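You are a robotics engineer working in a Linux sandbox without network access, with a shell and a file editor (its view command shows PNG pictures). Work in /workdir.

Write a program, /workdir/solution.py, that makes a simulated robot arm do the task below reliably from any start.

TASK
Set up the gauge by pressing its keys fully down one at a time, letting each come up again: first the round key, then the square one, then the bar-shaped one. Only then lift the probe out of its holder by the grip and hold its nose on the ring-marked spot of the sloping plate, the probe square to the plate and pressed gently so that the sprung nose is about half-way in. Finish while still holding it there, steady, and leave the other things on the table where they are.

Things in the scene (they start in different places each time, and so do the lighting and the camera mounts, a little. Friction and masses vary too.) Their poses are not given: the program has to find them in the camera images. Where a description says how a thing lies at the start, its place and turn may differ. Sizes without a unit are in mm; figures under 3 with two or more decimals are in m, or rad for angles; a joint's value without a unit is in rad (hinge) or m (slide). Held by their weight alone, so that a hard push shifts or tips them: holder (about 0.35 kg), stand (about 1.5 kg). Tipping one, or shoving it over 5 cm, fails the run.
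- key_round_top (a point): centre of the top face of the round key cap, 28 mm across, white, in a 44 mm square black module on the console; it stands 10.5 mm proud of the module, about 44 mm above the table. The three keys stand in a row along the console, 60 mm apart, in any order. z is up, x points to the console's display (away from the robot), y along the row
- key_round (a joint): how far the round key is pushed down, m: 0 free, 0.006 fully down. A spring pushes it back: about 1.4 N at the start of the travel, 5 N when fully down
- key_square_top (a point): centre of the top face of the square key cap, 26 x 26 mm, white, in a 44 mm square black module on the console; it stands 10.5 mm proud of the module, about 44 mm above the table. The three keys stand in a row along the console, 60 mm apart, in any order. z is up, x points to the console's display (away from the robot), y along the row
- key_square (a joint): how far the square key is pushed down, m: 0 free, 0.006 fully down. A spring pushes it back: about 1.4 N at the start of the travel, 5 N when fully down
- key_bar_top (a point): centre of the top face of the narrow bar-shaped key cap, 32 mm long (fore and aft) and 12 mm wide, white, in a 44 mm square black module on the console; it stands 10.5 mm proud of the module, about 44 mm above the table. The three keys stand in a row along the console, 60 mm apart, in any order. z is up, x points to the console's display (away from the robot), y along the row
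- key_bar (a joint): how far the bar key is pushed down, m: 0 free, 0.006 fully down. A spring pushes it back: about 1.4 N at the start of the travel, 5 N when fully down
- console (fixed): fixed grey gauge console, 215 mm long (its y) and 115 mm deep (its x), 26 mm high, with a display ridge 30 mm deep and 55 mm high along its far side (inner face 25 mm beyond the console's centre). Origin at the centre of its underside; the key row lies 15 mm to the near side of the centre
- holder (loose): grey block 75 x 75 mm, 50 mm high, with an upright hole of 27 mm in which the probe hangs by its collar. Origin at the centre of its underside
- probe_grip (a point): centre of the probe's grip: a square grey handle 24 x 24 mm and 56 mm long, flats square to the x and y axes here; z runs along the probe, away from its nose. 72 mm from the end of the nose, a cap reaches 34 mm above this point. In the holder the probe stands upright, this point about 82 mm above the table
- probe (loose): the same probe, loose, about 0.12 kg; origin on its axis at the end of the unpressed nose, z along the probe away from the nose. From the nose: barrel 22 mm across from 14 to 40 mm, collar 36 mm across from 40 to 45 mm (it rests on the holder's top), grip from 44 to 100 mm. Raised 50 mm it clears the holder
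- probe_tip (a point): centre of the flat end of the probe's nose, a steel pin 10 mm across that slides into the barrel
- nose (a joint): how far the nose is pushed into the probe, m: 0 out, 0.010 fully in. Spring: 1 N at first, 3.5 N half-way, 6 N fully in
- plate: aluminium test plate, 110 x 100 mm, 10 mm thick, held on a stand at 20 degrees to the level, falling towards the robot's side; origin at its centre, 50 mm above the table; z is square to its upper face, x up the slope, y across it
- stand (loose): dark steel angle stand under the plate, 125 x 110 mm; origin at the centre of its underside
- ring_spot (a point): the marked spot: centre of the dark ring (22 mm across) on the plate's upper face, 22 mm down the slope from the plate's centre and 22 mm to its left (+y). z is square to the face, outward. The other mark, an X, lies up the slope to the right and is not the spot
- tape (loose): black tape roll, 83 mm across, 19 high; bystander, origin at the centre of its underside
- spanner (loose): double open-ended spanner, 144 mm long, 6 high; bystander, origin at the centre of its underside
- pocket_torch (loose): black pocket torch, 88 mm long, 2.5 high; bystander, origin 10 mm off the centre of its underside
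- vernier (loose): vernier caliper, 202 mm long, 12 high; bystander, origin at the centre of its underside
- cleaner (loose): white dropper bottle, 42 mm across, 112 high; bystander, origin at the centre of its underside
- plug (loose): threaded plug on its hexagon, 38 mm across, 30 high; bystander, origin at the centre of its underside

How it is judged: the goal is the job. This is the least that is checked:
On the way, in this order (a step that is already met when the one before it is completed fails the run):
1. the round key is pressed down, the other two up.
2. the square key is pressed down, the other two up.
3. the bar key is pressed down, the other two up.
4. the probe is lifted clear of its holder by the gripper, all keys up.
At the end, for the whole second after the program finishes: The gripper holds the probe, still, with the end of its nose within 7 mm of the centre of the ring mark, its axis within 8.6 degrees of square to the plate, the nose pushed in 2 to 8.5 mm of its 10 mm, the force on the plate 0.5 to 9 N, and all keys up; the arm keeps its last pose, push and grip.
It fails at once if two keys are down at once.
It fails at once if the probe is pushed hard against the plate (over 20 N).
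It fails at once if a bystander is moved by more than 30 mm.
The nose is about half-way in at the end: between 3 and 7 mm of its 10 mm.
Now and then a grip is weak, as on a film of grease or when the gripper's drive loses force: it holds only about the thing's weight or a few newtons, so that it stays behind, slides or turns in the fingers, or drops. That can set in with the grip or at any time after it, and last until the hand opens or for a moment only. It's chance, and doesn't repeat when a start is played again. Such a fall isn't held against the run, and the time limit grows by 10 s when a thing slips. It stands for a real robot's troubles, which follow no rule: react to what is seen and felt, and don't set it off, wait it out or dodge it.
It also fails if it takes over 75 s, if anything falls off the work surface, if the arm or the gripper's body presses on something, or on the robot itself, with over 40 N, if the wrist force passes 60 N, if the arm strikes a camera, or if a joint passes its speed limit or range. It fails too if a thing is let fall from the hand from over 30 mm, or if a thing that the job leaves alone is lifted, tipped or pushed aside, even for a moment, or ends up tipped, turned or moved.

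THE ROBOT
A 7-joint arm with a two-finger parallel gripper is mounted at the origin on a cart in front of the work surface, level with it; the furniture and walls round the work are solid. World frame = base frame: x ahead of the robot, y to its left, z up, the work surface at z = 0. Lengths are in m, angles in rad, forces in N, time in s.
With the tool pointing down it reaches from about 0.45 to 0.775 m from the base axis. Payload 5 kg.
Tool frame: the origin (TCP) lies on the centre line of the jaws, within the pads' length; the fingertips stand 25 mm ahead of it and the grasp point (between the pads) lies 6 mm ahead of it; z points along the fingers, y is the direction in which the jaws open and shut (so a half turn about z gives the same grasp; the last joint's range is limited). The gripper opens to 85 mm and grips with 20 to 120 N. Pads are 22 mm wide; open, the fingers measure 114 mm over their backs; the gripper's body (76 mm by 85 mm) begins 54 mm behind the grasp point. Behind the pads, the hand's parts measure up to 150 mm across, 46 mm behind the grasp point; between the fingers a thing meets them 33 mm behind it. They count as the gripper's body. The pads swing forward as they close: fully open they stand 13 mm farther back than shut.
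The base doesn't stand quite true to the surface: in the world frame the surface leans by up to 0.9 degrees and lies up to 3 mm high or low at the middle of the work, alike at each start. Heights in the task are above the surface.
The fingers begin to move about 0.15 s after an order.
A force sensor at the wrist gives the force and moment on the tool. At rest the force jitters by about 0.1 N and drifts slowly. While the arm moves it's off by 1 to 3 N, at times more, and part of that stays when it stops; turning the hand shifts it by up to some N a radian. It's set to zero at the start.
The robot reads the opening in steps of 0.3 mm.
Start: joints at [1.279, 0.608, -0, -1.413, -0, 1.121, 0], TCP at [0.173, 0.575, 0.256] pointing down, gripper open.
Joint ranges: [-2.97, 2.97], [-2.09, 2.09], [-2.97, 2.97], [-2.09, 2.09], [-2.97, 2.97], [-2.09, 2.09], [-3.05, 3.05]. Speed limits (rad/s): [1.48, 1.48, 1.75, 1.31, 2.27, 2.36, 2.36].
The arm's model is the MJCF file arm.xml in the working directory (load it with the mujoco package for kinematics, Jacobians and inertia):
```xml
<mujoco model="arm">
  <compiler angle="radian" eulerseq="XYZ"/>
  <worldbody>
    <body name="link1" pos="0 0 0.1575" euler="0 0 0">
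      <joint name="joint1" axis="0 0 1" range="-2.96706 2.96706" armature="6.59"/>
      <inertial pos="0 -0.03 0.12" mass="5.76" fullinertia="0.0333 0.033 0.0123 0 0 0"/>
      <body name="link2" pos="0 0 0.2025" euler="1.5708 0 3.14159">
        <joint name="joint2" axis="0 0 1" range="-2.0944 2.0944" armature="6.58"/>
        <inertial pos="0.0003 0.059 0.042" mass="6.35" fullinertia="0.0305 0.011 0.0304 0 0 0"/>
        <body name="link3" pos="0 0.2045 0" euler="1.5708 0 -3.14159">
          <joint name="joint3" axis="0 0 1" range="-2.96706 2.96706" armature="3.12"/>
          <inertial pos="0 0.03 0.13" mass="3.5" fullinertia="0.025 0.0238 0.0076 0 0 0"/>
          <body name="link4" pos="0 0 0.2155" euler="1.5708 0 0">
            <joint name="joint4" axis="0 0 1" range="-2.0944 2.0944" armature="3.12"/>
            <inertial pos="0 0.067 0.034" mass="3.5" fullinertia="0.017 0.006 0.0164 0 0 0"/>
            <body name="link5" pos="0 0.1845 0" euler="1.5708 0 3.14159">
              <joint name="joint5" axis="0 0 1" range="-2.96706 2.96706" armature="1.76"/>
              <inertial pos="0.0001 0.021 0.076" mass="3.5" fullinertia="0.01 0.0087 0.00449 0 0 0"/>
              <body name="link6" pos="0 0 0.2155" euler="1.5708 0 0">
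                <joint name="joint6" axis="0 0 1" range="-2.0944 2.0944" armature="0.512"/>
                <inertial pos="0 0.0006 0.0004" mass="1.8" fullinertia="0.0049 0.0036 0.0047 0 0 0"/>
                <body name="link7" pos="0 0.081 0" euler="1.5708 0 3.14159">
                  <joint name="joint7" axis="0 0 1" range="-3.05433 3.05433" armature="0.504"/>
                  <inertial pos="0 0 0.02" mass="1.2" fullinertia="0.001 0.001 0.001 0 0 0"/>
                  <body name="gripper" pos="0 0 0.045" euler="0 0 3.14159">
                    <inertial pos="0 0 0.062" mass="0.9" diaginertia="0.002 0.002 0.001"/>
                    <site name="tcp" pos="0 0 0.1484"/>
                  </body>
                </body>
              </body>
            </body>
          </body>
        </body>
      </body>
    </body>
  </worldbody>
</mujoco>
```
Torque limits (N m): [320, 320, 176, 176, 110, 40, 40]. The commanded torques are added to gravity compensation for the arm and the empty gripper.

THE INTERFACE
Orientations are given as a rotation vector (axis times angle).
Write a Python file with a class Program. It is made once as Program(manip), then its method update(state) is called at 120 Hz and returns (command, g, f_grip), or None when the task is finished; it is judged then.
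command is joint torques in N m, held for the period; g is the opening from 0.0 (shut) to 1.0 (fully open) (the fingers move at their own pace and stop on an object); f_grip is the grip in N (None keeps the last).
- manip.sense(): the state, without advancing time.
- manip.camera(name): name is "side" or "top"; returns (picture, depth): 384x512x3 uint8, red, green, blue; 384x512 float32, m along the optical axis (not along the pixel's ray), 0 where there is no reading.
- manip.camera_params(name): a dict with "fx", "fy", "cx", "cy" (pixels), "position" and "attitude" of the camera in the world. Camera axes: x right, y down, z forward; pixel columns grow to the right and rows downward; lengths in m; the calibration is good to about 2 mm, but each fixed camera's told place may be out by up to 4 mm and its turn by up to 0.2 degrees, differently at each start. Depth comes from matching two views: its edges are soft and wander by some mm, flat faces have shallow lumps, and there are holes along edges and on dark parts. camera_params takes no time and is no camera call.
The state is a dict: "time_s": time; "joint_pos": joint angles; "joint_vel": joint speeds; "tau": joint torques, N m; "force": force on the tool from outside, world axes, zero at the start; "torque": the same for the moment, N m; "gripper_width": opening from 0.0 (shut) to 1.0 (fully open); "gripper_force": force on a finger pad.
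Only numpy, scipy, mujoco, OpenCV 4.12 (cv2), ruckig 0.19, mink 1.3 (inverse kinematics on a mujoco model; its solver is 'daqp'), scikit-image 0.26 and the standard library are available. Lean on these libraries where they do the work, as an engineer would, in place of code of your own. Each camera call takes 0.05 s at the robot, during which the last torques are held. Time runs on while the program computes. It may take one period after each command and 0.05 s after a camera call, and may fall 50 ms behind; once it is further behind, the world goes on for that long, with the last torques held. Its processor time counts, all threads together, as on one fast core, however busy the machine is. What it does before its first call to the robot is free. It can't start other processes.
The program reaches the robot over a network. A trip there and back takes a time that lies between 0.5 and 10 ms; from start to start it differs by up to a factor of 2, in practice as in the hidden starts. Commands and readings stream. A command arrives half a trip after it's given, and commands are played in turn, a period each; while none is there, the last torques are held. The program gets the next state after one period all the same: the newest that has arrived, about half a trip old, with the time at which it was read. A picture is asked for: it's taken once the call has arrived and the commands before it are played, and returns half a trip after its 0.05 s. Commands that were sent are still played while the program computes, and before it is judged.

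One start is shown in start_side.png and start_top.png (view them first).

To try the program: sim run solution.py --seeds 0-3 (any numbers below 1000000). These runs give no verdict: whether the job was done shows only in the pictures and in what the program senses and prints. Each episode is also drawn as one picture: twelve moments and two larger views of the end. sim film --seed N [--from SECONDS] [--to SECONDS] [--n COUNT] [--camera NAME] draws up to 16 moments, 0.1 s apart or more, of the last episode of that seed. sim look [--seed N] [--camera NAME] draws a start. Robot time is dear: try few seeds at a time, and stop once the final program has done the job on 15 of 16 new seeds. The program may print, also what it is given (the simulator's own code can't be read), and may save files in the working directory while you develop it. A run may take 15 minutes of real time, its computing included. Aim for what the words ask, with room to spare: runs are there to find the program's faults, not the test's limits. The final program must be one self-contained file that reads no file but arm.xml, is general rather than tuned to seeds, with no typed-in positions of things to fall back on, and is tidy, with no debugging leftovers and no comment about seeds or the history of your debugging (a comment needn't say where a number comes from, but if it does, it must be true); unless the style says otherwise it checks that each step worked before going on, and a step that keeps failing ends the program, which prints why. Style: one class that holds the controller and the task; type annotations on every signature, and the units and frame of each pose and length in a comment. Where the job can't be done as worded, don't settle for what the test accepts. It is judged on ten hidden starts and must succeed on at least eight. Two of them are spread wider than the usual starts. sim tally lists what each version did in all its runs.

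View /workdir/start_side.png

View /workdir/start_top.png

```bash
cd /workdir; ls -la; sim --help; sim run --help; sim look --help; sim film --help; nproc; python -V
```

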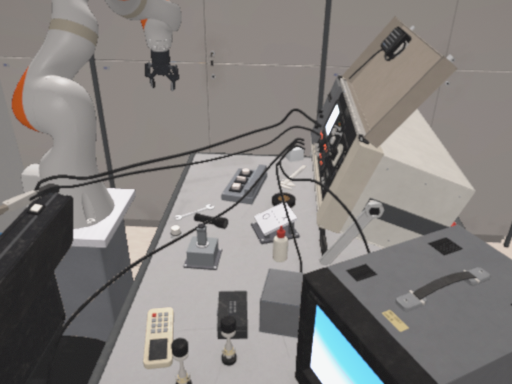

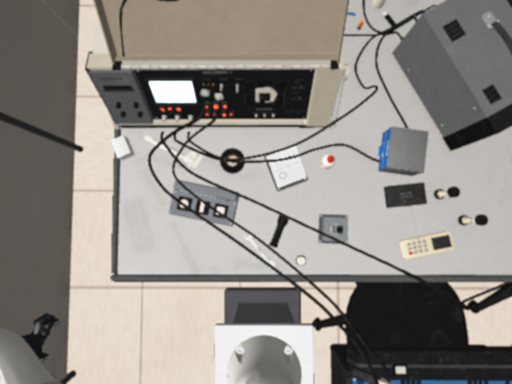

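```text
total 500
drwxr-xr-x  3 agent agent   4096 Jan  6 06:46 .
drwxr-xr-x 23 root  root    4096 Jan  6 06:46 ..
-rw-r--r--  1 agent agent   2247 Jan  1  1970 arm.xml
drwxr-xr-x  2 agent agent   4096 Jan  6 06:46 pics
-rw-r--r--  1 agent agent 225048 Jan  1  1970 start_side.png
-rw-r--r--  1 agent agent 269917 Jan  1  1970 start_top.png
usage: sim [-h] {run,look,film,tally} ...

positional arguments:
  {run,look,film,tally}

options:
  -h, --help            show this help message and exit
usage: sim run [-h] [--seeds SEEDS] [--film] program

positional arguments:
  program

options:
  -h, --help     show this help message and exit
  --seeds SEEDS
  --film
usage: sim look [-h] [--seed SEED] [--camera CAMERA]

options:
  -h, --help       show this help message and exit
  --seed SEED
  --camera CAMERA
usage: sim film [-h] [--seed SEED] [--from START] [--to STOP] [--n N]
                [--camera CAMERA]

options:
  -h, --help       show this help message and exit
  --seed SEED
  --from START
  --to STOP
  --n N
  --camera CAMERA
4
Python 3.13.15
```

```bash
cd /workdir; mkdir -p data; cat > grab.py <<'E'
import numpy as np, pickle, time, os
class Program:
    def __init__(s, m):
        s.m=m
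    def update(s, st):
        d={'st':st}
        for c in ('top','side'):
            d[c]=[s.m.camera(c) for _ in range(4)]
            d[c+'_p']=s.m.camera_params(c)
        n=len(os.listdir('data'))
        pickle.dump(d,open(f'data/g{n}.pkl','wb'))
        print(n,st,d['top_p'],d['side_p'])
        return None
E
time sim run grab.py --seeds 0-3; ls data pics; sim tally
```

```text
seed 0: ran (1.71 s)
  peaks (forces smoothed over 0.04 s; joint_speed as a share of its limit): {'wrist_N': 0.4, 'joint_speed': 0.01}
  printed:
    3 {'time_s': 0.0, 'joint_pos': array([ 1.27899717e+00,  6.08347638e-01,  1.59359062e-05, -1.41360322e+00,
            1.88784159e-05,  1.12058673e+00,  6.80631401e-06]), 'joint_vel': array([-1.49607688e-03, -6.19999691e-04, -1.23142373e-03, -4.61947089e-05,
            7.04655578e-04,  2.28837007e-03,  2.27371395e-04]), 'tau': array([-7.92516936e-02, -5.86050186e+01, -5.27011585e-01,  2.37220862e+01,
           -6.42701882e-01,  3.55658813e-02,  7.29638923e-03]), 'force': array([0., 0., 0.]), 'torque': array([-0.00292087, -0.00188933, -0.00439346]), 'gripper_force': 0.0, 'gripper_width': 0.9990163934426229} {'fx': 421.2462715129213, 'fy': 421.2462715129213, 'cx': 254.70254891831368, 'cy': 189.77193000117734, 'position': array([0.48495224, 0.02969197, 1.38816358]), 'attitude': array([-2.17331257,  2.16535511, -0.09037772])} {'fx': 462.3163026685273, 'fy': 462.3163026685273, 'cx': 258.05392049924836, 'cy': 193.9063518345246, 'position': array([ 0.65302836, -1.26747152,  0.79629222]), 'attitude': array([-2.07742056, -0.03303667,  0.04182497])}
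seed 1: ran (1.71 s)
  peaks (forces smoothed over 0.04 s; joint_speed as a share of its limit): {'wrist_N': 0.4, 'joint_speed': 0.01}
  printed:
    1 {'time_s': 0.0, 'joint_pos': array([ 1.27900149e+00,  6.08351602e-01,  9.90363911e-06, -1.41360752e+00,
            2.01003111e-05,  1.12059818e+00, -1.74331435e-06]), 'joint_vel': array([-1.27855994e-03, -6.75845542e-05,  1.60650717e-03,  1.24062482e-03,
            8.91373582e-04,  1.15928736e-03,  6.53526721e-04]), 'tau': array([-7.81965551e-02, -5.85971674e+01, -5.23237212e-01,  2.37314322e+01,
           -6.35708104e-01,  3.85813046e-02,  7.17346005e-03]), 'force': array([0., 0., 0.]), 'torque': array([ 0.00433551, -0.00991944,  0.00293477]), 'gripper_force': 0.0, 'gripper_width': 0.9990163934426229} {'fx': 421.2462715129213, 'fy': 421.2462715129213, 'cx': 254.70254891831368, 'cy': 189.77193000117734, 'position': array([0.48720835, 0.01827963, 1.38514427]), 'attitude': array([-2.1634875 ,  2.20612843, -0.06987854])} {'fx': 462.3163026685273, 'fy': 462.3163026685273, 'cx': 258.05392049924836, 'cy': 193.9063518345246, 'position': array([ 0.67050558, -1.26253045,  0.81934886]), 'attitude': array([-2.10498699, -0.05902377,  0.04253918])}
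seed 2: ran (1.71 s)
  peaks (forces smoothed over 0.04 s; joint_speed as a share of its limit): {'wrist_N': 0.4, 'joint_speed': 0.01}
  printed:
    2 {'time_s': 0.0, 'joint_pos': array([ 1.27900732e+00,  6.08351750e-01,  1.26856132e-05, -1.41360362e+00,
            1.53942919e-05,  1.12060165e+00,  1.13935964e-06]), 'joint_vel': array([ 0.00091866,  0.0005259 ,  0.0008919 , -0.00113062,  0.00070775,
            0.00040031,  0.00019372]), 'tau': array([-7.93933329e-02, -5.86043739e+01, -5.34971499e-01,  2.37220006e+01,
           -6.40550953e-01,  3.60987333e-02, -1.19595993e-03]), 'force': array([0., 0., 0.]), 'torque': array([ 0.00109188,  0.00569642, -0.00310248]), 'gripper_force': 0.0, 'gripper_width': 0.9990163934426229} {'fx': 421.2462715129213, 'fy': 421.2462715129213, 'cx': 254.70254891831368, 'cy': 189.77193000117734, 'position': array([0.47167006, 0.01141299, 1.41167008]), 'attitude': array([-2.13646164,  2.20098537, -0.07999018])} {'fx': 462.3163026685273, 'fy': 462.3163026685273, 'cx': 258.05392049924836, 'cy': 193.9063518345246, 'position': array([ 0.6750427 , -1.26875571,  0.81402165]), 'attitude': array([-2.07312898, -0.04082229,  0.04114838])}
seed 3: ran (1.71 s)
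  peaks (forces smoothed over 0.04 s; joint_speed as a share of its limit): {'wrist_N': 0.4, 'joint_speed': 0.01}
  printed:
    0 {'time_s': 0.0, 'joint_pos': array([ 1.27900312e+00,  6.08350972e-01,  8.36534893e-06, -1.41360411e+00,
            2.59219491e-05,  1.12059590e+00,  2.50330676e-06]), 'joint_vel': array([ 1.42213741e-04,  8.19474896e-04, -2.93062216e-04, -7.84283069e-04,
           -1.29067564e-05, -8.74859605e-04, -2.56425972e-07]), 'tau': array([-7.14222855e-02, -5.86010212e+01, -5.30872457e-01,  2.37148304e+01,
           -6.40755071e-01,  4.06557856e-02,  8.81204582e-03]), 'force': array([0., 0., 0.]), 'torque': array([-0.00288547, -0.00401132, -0.00613401]), 'gripper_force': 0.0, 'gripper_width': 0.9990163934426229} {'fx': 421.2462715129213, 'fy': 421.2462715129213, 'cx': 254.70254891831368, 'cy': 189.77193000117734, 'position': array([0.48716304, 0.01091456, 1.40703619]), 'attitude': array([-2.16108419,  2.18969264, -0.06558172])} {'fx': 462.3163026685273, 'fy': 462.3163026685273, 'cx': 258.05392049924836, 'cy': 193.9063518345246, 'position': array([ 0.65265698, -1.27206397,  0.81028353]), 'attitude': array([-2.08731482, -0.07157532,  0.00415003])}
4 run
data:
g0.pkl
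g1.pkl
g2.pkl
g3.pkl

pics:
version 1, grab.py: 4 runs, on seeds 0-3; peak wrist force 0 N, highest fall 0 mm, largest shift of a thing to be left alone 0 mm
The program as it stands hasn't run.

real	0m18.512s
user	0m0.041s
sys	0m0.000s
```

```bash
cd /workdir; sim look --seed 5; sim look --seed 6 --camera top;  ls pics; cat > viz.py <<'E'
import pickle,numpy as np,cv2,sys
from scipy.spatial.transform import Rotation as R
def cloud(d,p):
    v,u=np.mgrid[:384,:512]
    P=np.stack([(u-p['cx'])/p['fx']*d,(v-p['cy'])/p['fy']*d,d],-1)
    return P@R.from_rotvec(p['attitude']).as_matrix().T+p['position']
if __name__=='__main__':
  for n in sys.argv[1:]:
    D=pickle.load(open(f'data/g{n}.pkl','rb'))
    rows=[]
    for c,(x0,y0,x1,y1) in (('top',(140,120,380,290)),('side',(130,130,370,300))):
        im=np.mean([f[0] for f in D[c]],0).astype(np.uint8); d=D[c][0][1]
        z=cloud(d,D[c+'_p'])[...,2]
        h=cv2.applyColorMap(np.clip((z+.01)/.13*255,0,255).astype(np.uint8),cv2.COLORMAP_TURBO); h[d==0]=0
        rows.append(np.hstack([cv2.resize(im[y0:y1,x0:x1,::-1],None,fx=4,fy=4,interpolation=cv2.INTER_CUBIC),cv2.resize(h[y0:y1,x0:x1],None,fx=4,fy=4,interpolation=cv2.INTER_NEAREST)]))
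        a,b=D[c][0],D[c][1]; ok=(a[1]>0)&(b[1]>0)
        print(c,np.std(a[0].astype(float)-b[0]),np.median(abs(a[1]-b[1])[ok]),(a[1]==0).mean(),((a[1]==0)&(b[1]==0)).mean())
    cv2.imwrite(f'v{n}.png',np.vstack(rows))
E
python viz.py 0 1 2 3
```

View /workdir/v0.png

View /workdir/v1.png

```text
picture: /workdir/pics/look_1.png
picture: /workdir/pics/look_2.png
look_1.png
look_2.png
top 1.3048655127017479 0.0033370852 0.058537801106770836 0.031046549479166668
side 0.7945033232802945 0.0033293962 0.07195027669270833 0.046452840169270836
top 1.293514737424815 0.003300786 0.05657958984375 0.031285603841145836
side 0.7900352324832005 0.0032207966 0.0732421875 0.0477752685546875
top 1.2921921058399697 0.003330946 0.056294759114583336 0.030237833658854168
side 0.7700532188061677 0.0033869743 0.072052001953125 0.046696980794270836
top 1.2953550118177908 0.0032640696 0.058217366536458336 0.030034383138020832
side 0.7805323102575514 0.0032486022 0.07031758626302083 0.048151652018229164
```

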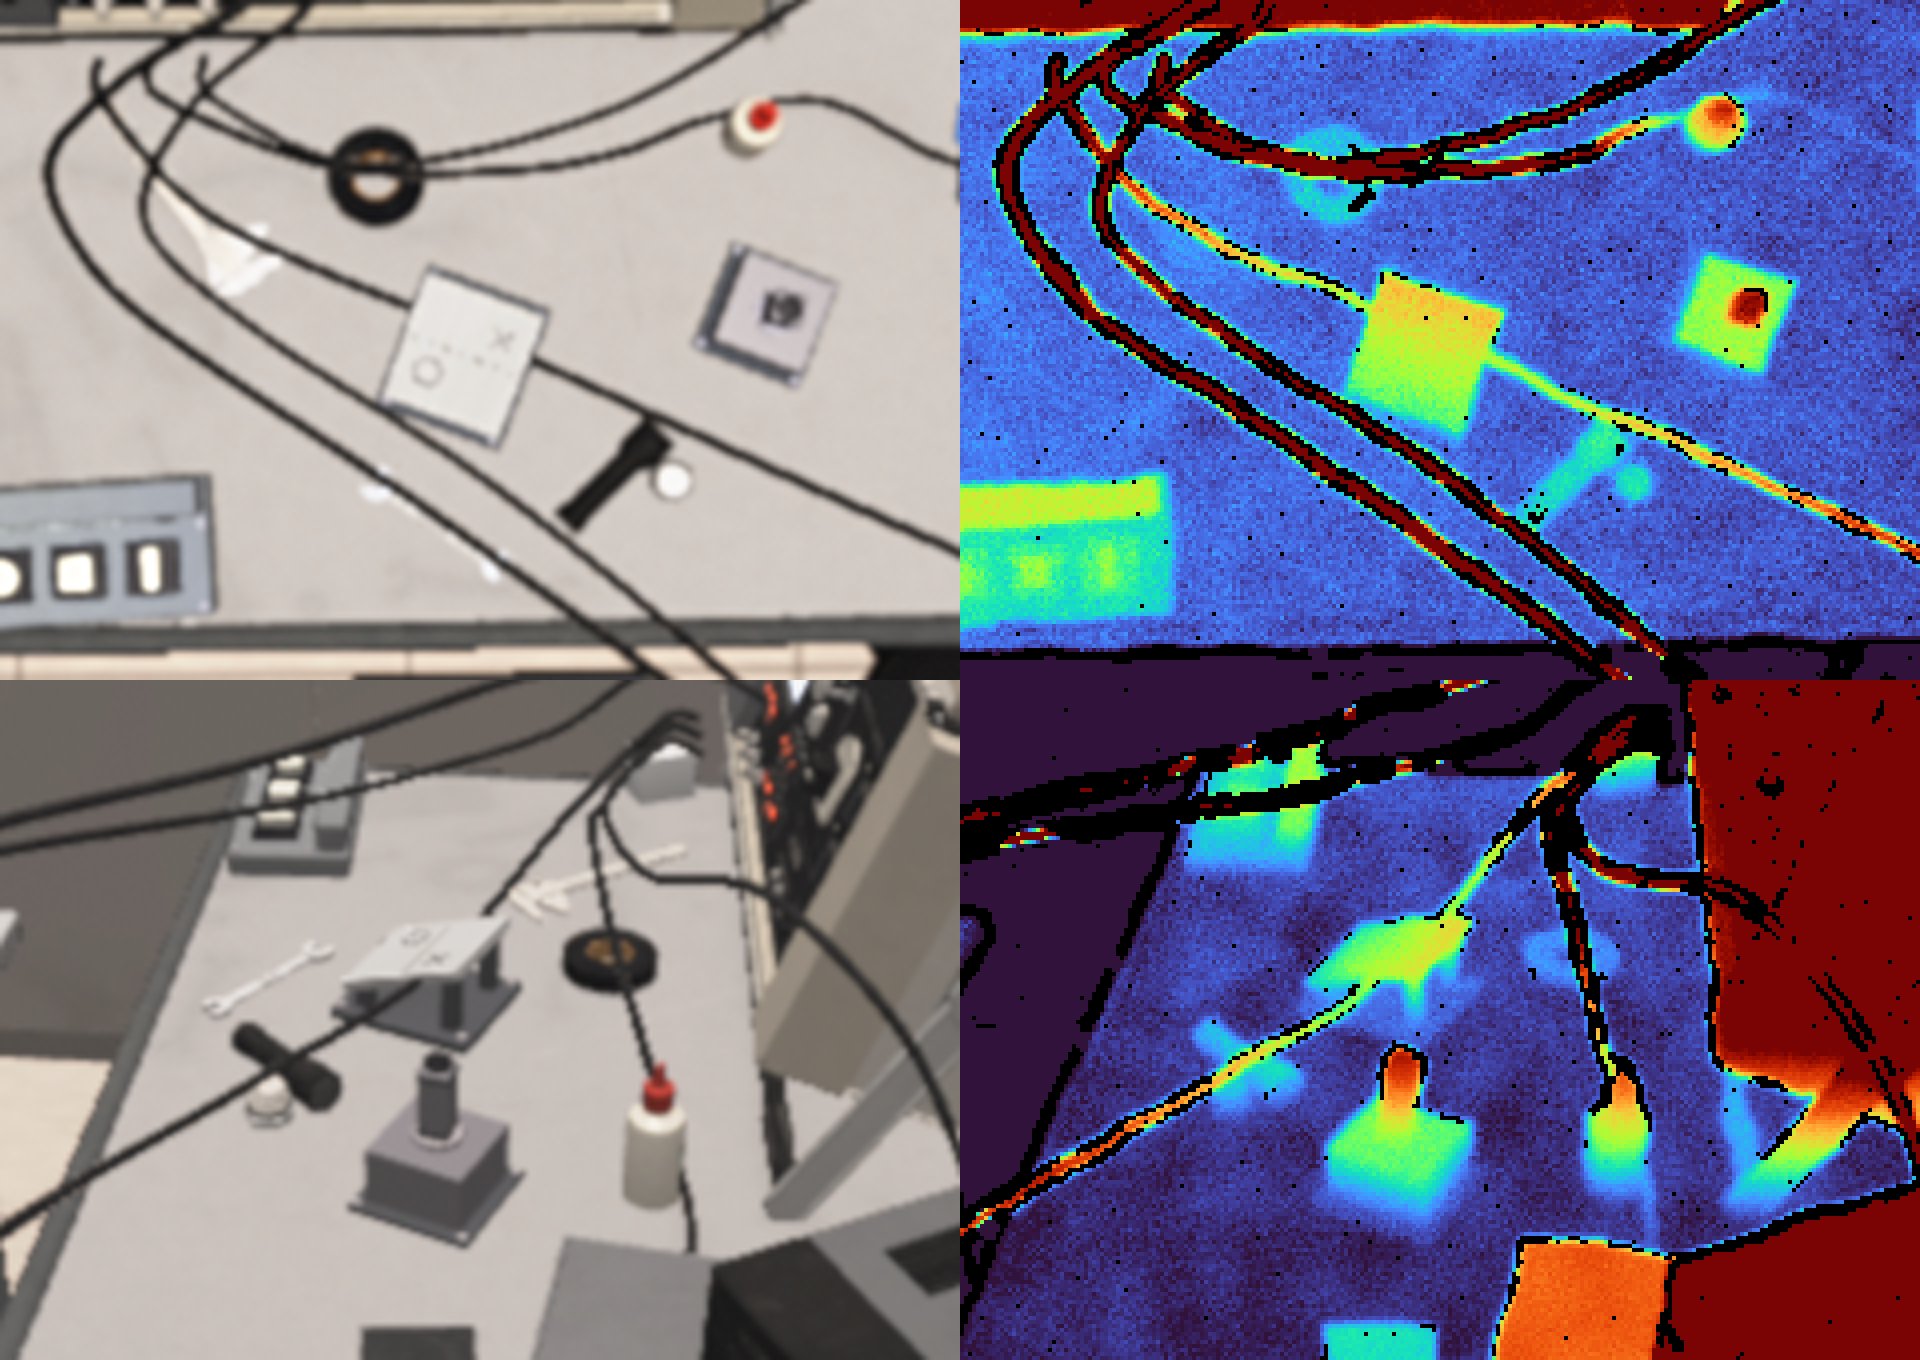

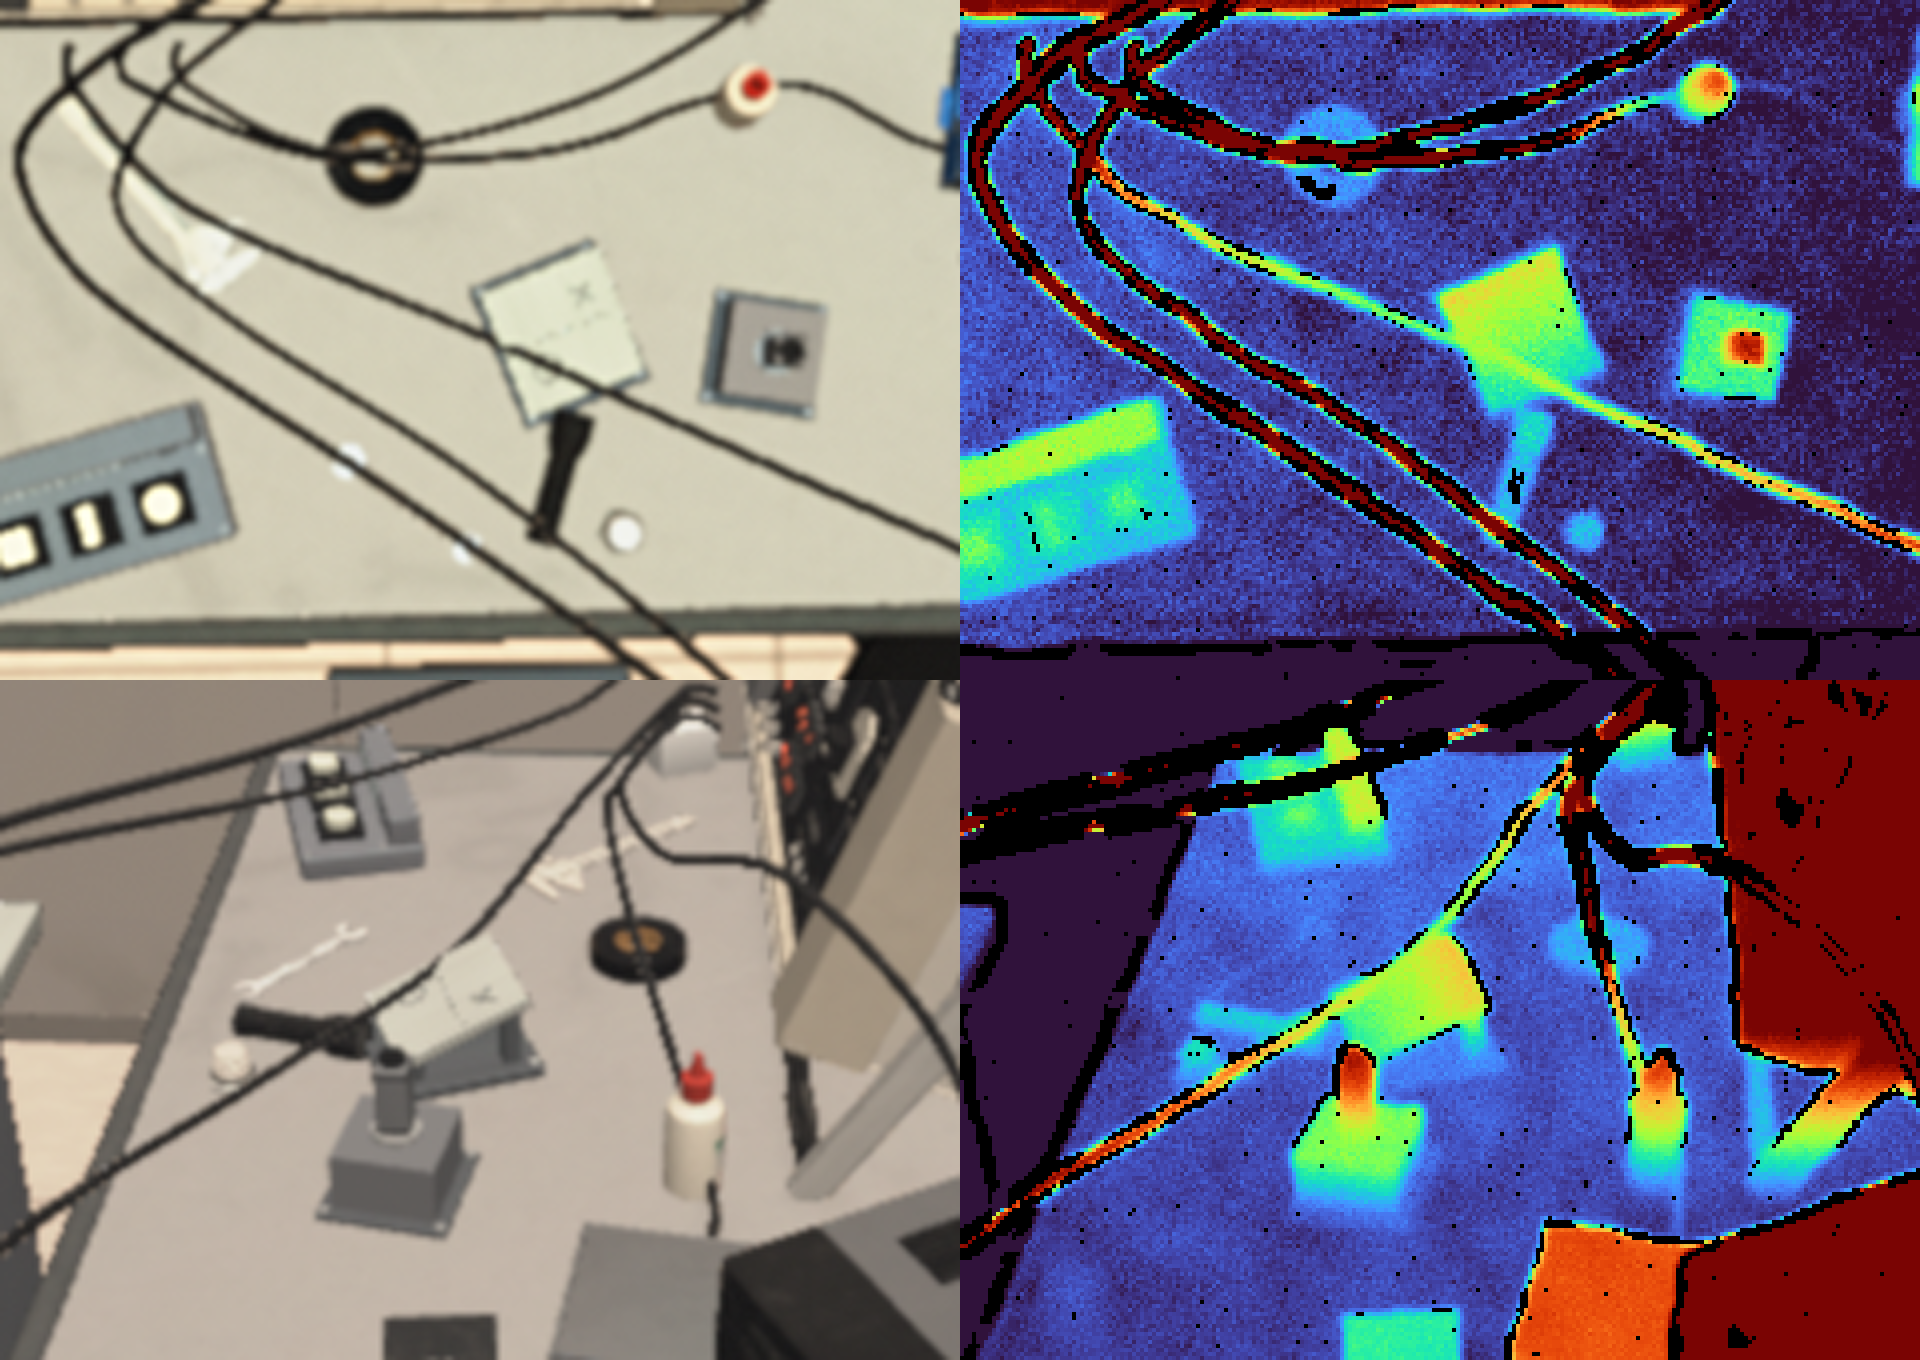

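```bash
cd /workdir; for s in $(seq 10 33); do sim look --seed $s --camera top; done | tail -2; python -c "
import cv2,numpy as np
ims=[cv2.imread(f'pics/look_{i}.png') for i in range(3,27)]
print(ims[0].shape,cv2.imread('pics/look_1.png').shape)
f=ims[0].shape[1]/512
ims=[cv2.resize(i[int(110*f):int(300*f),int(100*f):int(400*f)],(480,304),interpolation=cv2.INTER_CUBIC) for i in ims]
cv2.imwrite('m.png',np.vstack([np.hstack(ims[i:i+4]) for i in range(0,24,4)]))"
```

View /workdir/m.png

```text
picture: /workdir/pics/look_25.png
picture: /workdir/pics/look_26.png
(384, 512, 3) (384, 512, 3)
```

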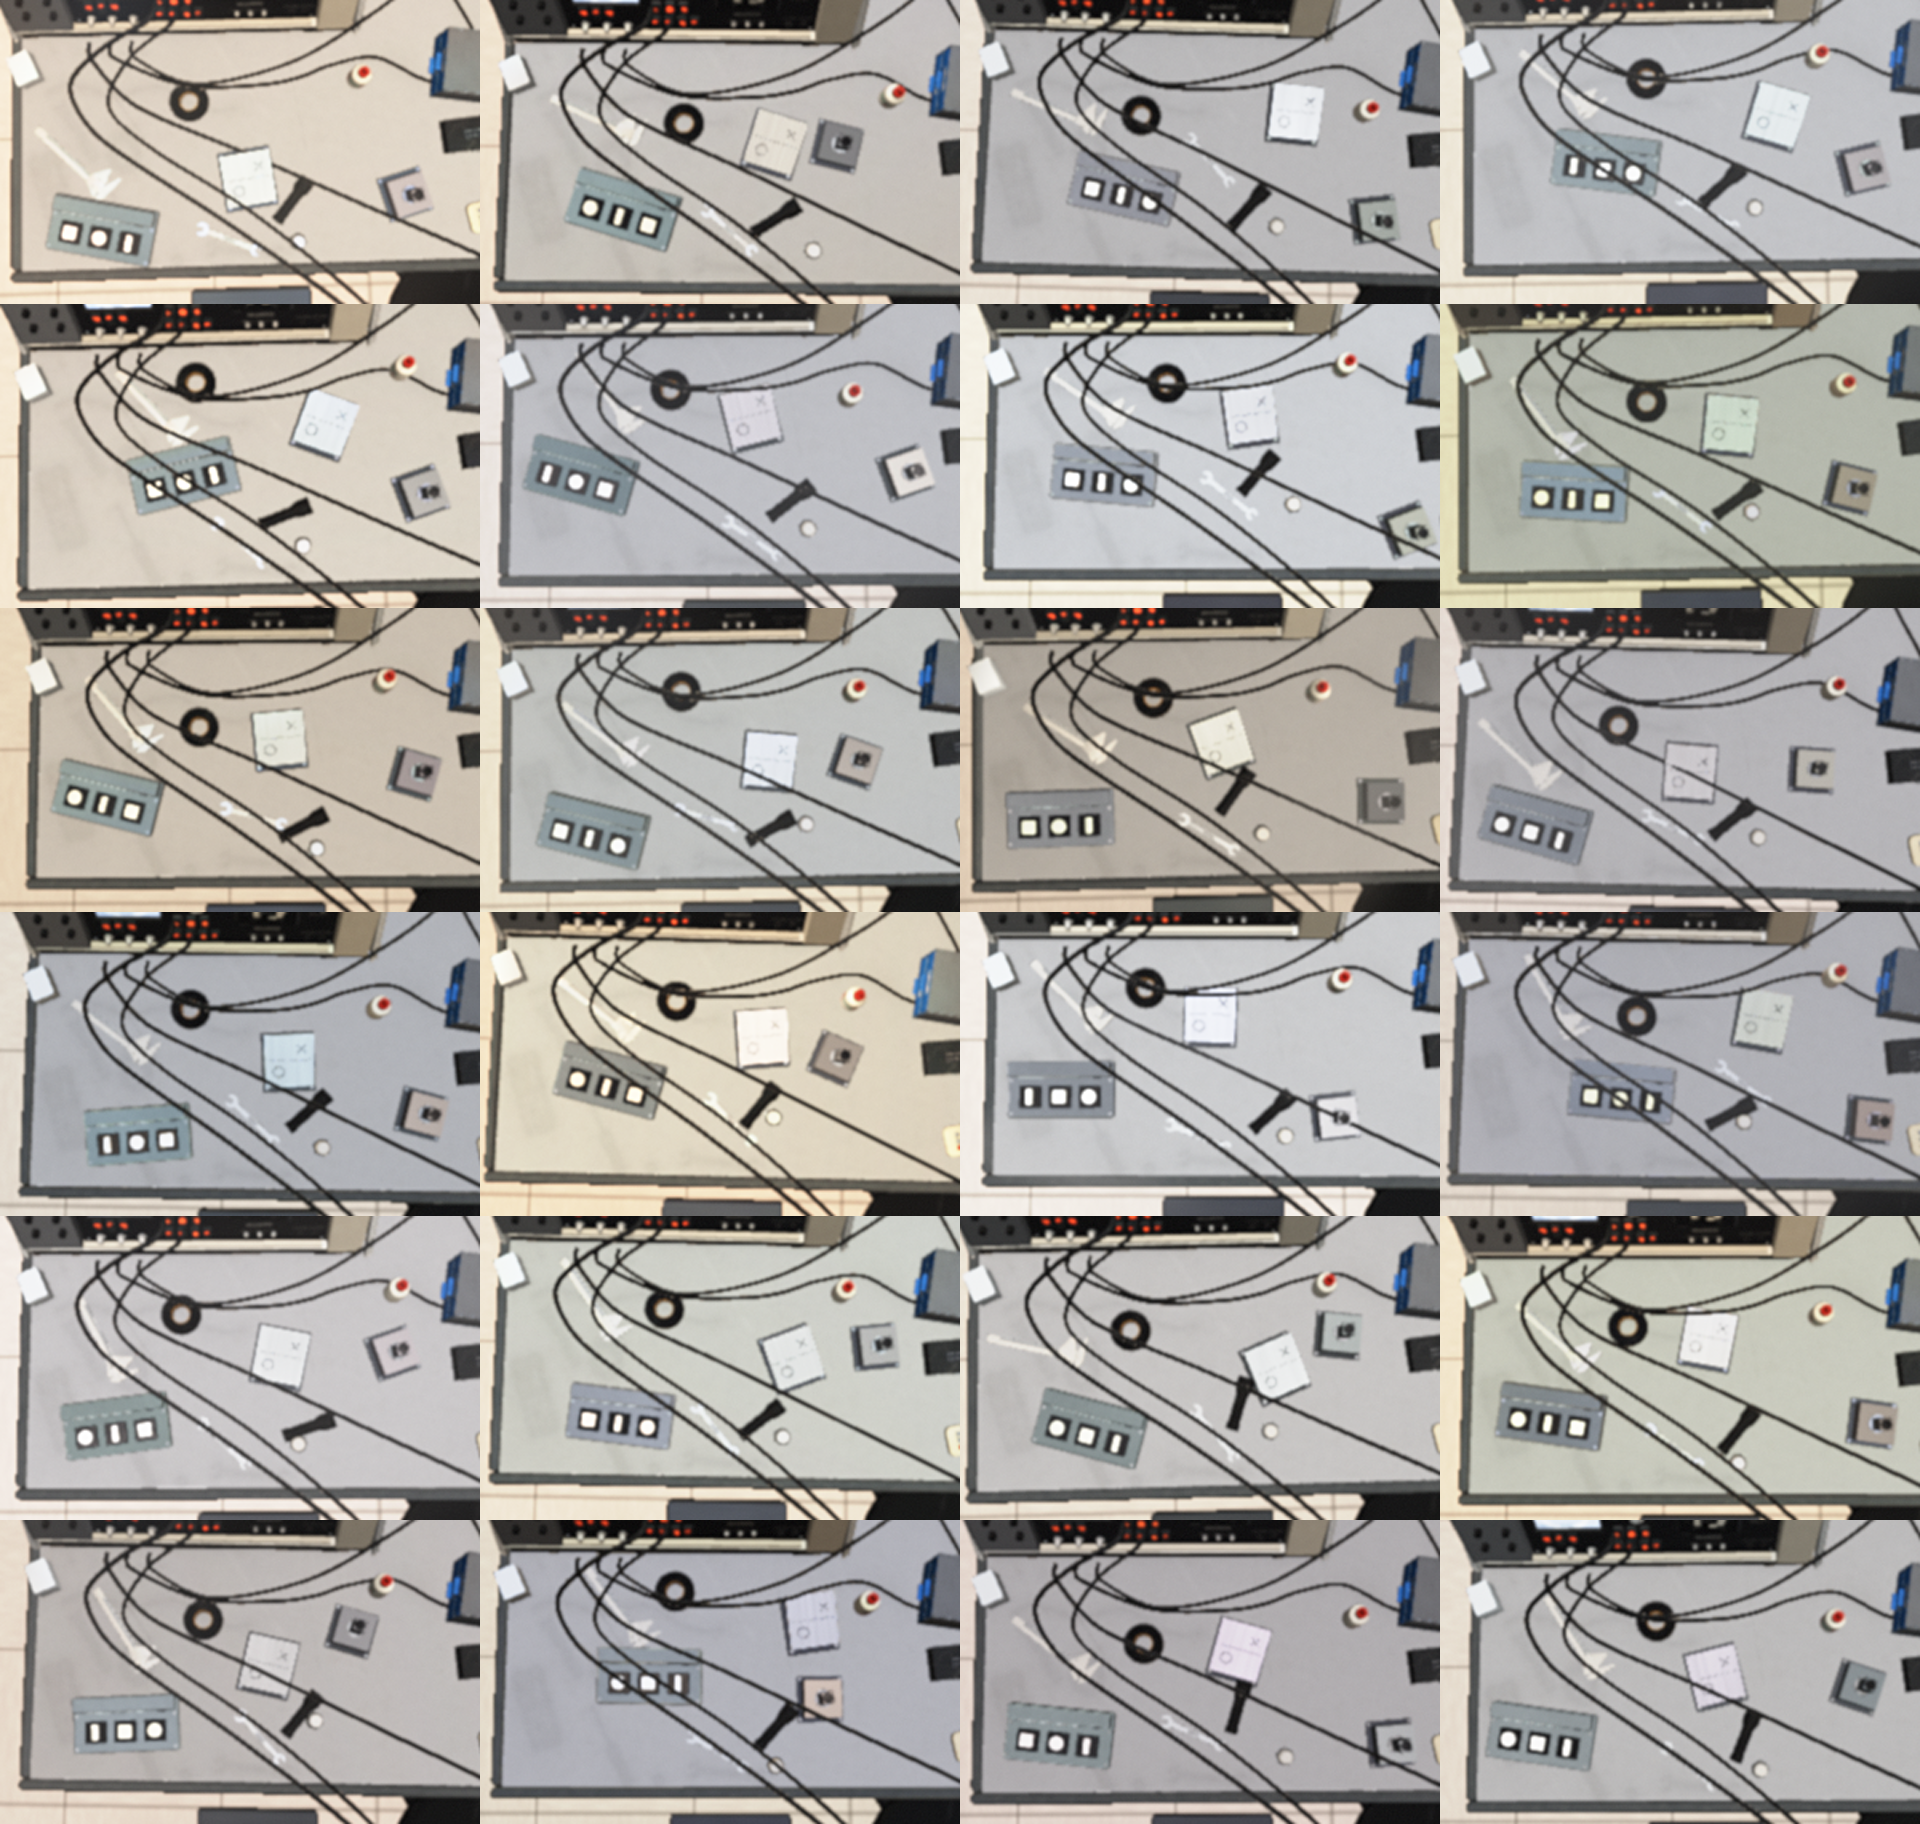

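```bash
cd /workdir; cat > grab.py <<'E'
import numpy as np, pickle, time, os
class Program:
    def __init__(s, m):
        s.m=m
    def update(s, st):
        d={'st':st}
        for c in ('top','side'):
            d[c]=[s.m.camera(c) for _ in range(6)]
            d[c+'_p']=s.m.camera_params(c)
        n='%d'%(d['top_p']['position'][0]*1e6)
        pickle.dump(d,open(f'data/g{n}.pkl','wb'))
        print(n)
        return None
E
mv data/g3.pkl data/s0.pkl; mv data/g0.pkl data/s3.pkl; mv data/g1.pkl data/s1.pkl; mv data/g2.pkl data/s2.pkl
sim run grab.py --seeds 12,13,14,16,20,21,24,25,31,32 | tee out.txt | grep -v peaks | tr '\n' ' '
python - <<'E'
import re,os
for s,n in re.findall(r'seed (\d+):.*?printed:\s+(\d+)',open('out.txt').read(),re.S): os.rename(f'data/g{n}.pkl',f'data/s{s}.pkl')
E
ls data
```

```text
seed 12: ran (1.91 s)   printed:     468910 seed 13: ran (1.91 s)   printed:     487530 seed 14: ran (1.91 s)   printed:     462825 seed 16: ran (1.91 s)   printed:     460394 seed 20: ran (1.91 s)   printed:     492708 seed 21: ran (1.92 s)   printed:     486370 seed 24: ran (1.92 s)   printed:     486940 seed 25: ran (1.91 s)   printed:     469693 seed 31: ran (1.91 s)   printed:     455935 seed 32: ran (1.91 s)   printed:     479941 10 run s0.pkl
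s1.pkl
s12.pkl
s13.pkl
s14.pkl
s16.pkl
s2.pkl
s20.pkl
s21.pkl
s24.pkl
s25.pkl
s3.pkl
s31.pkl
s32.pkl
```

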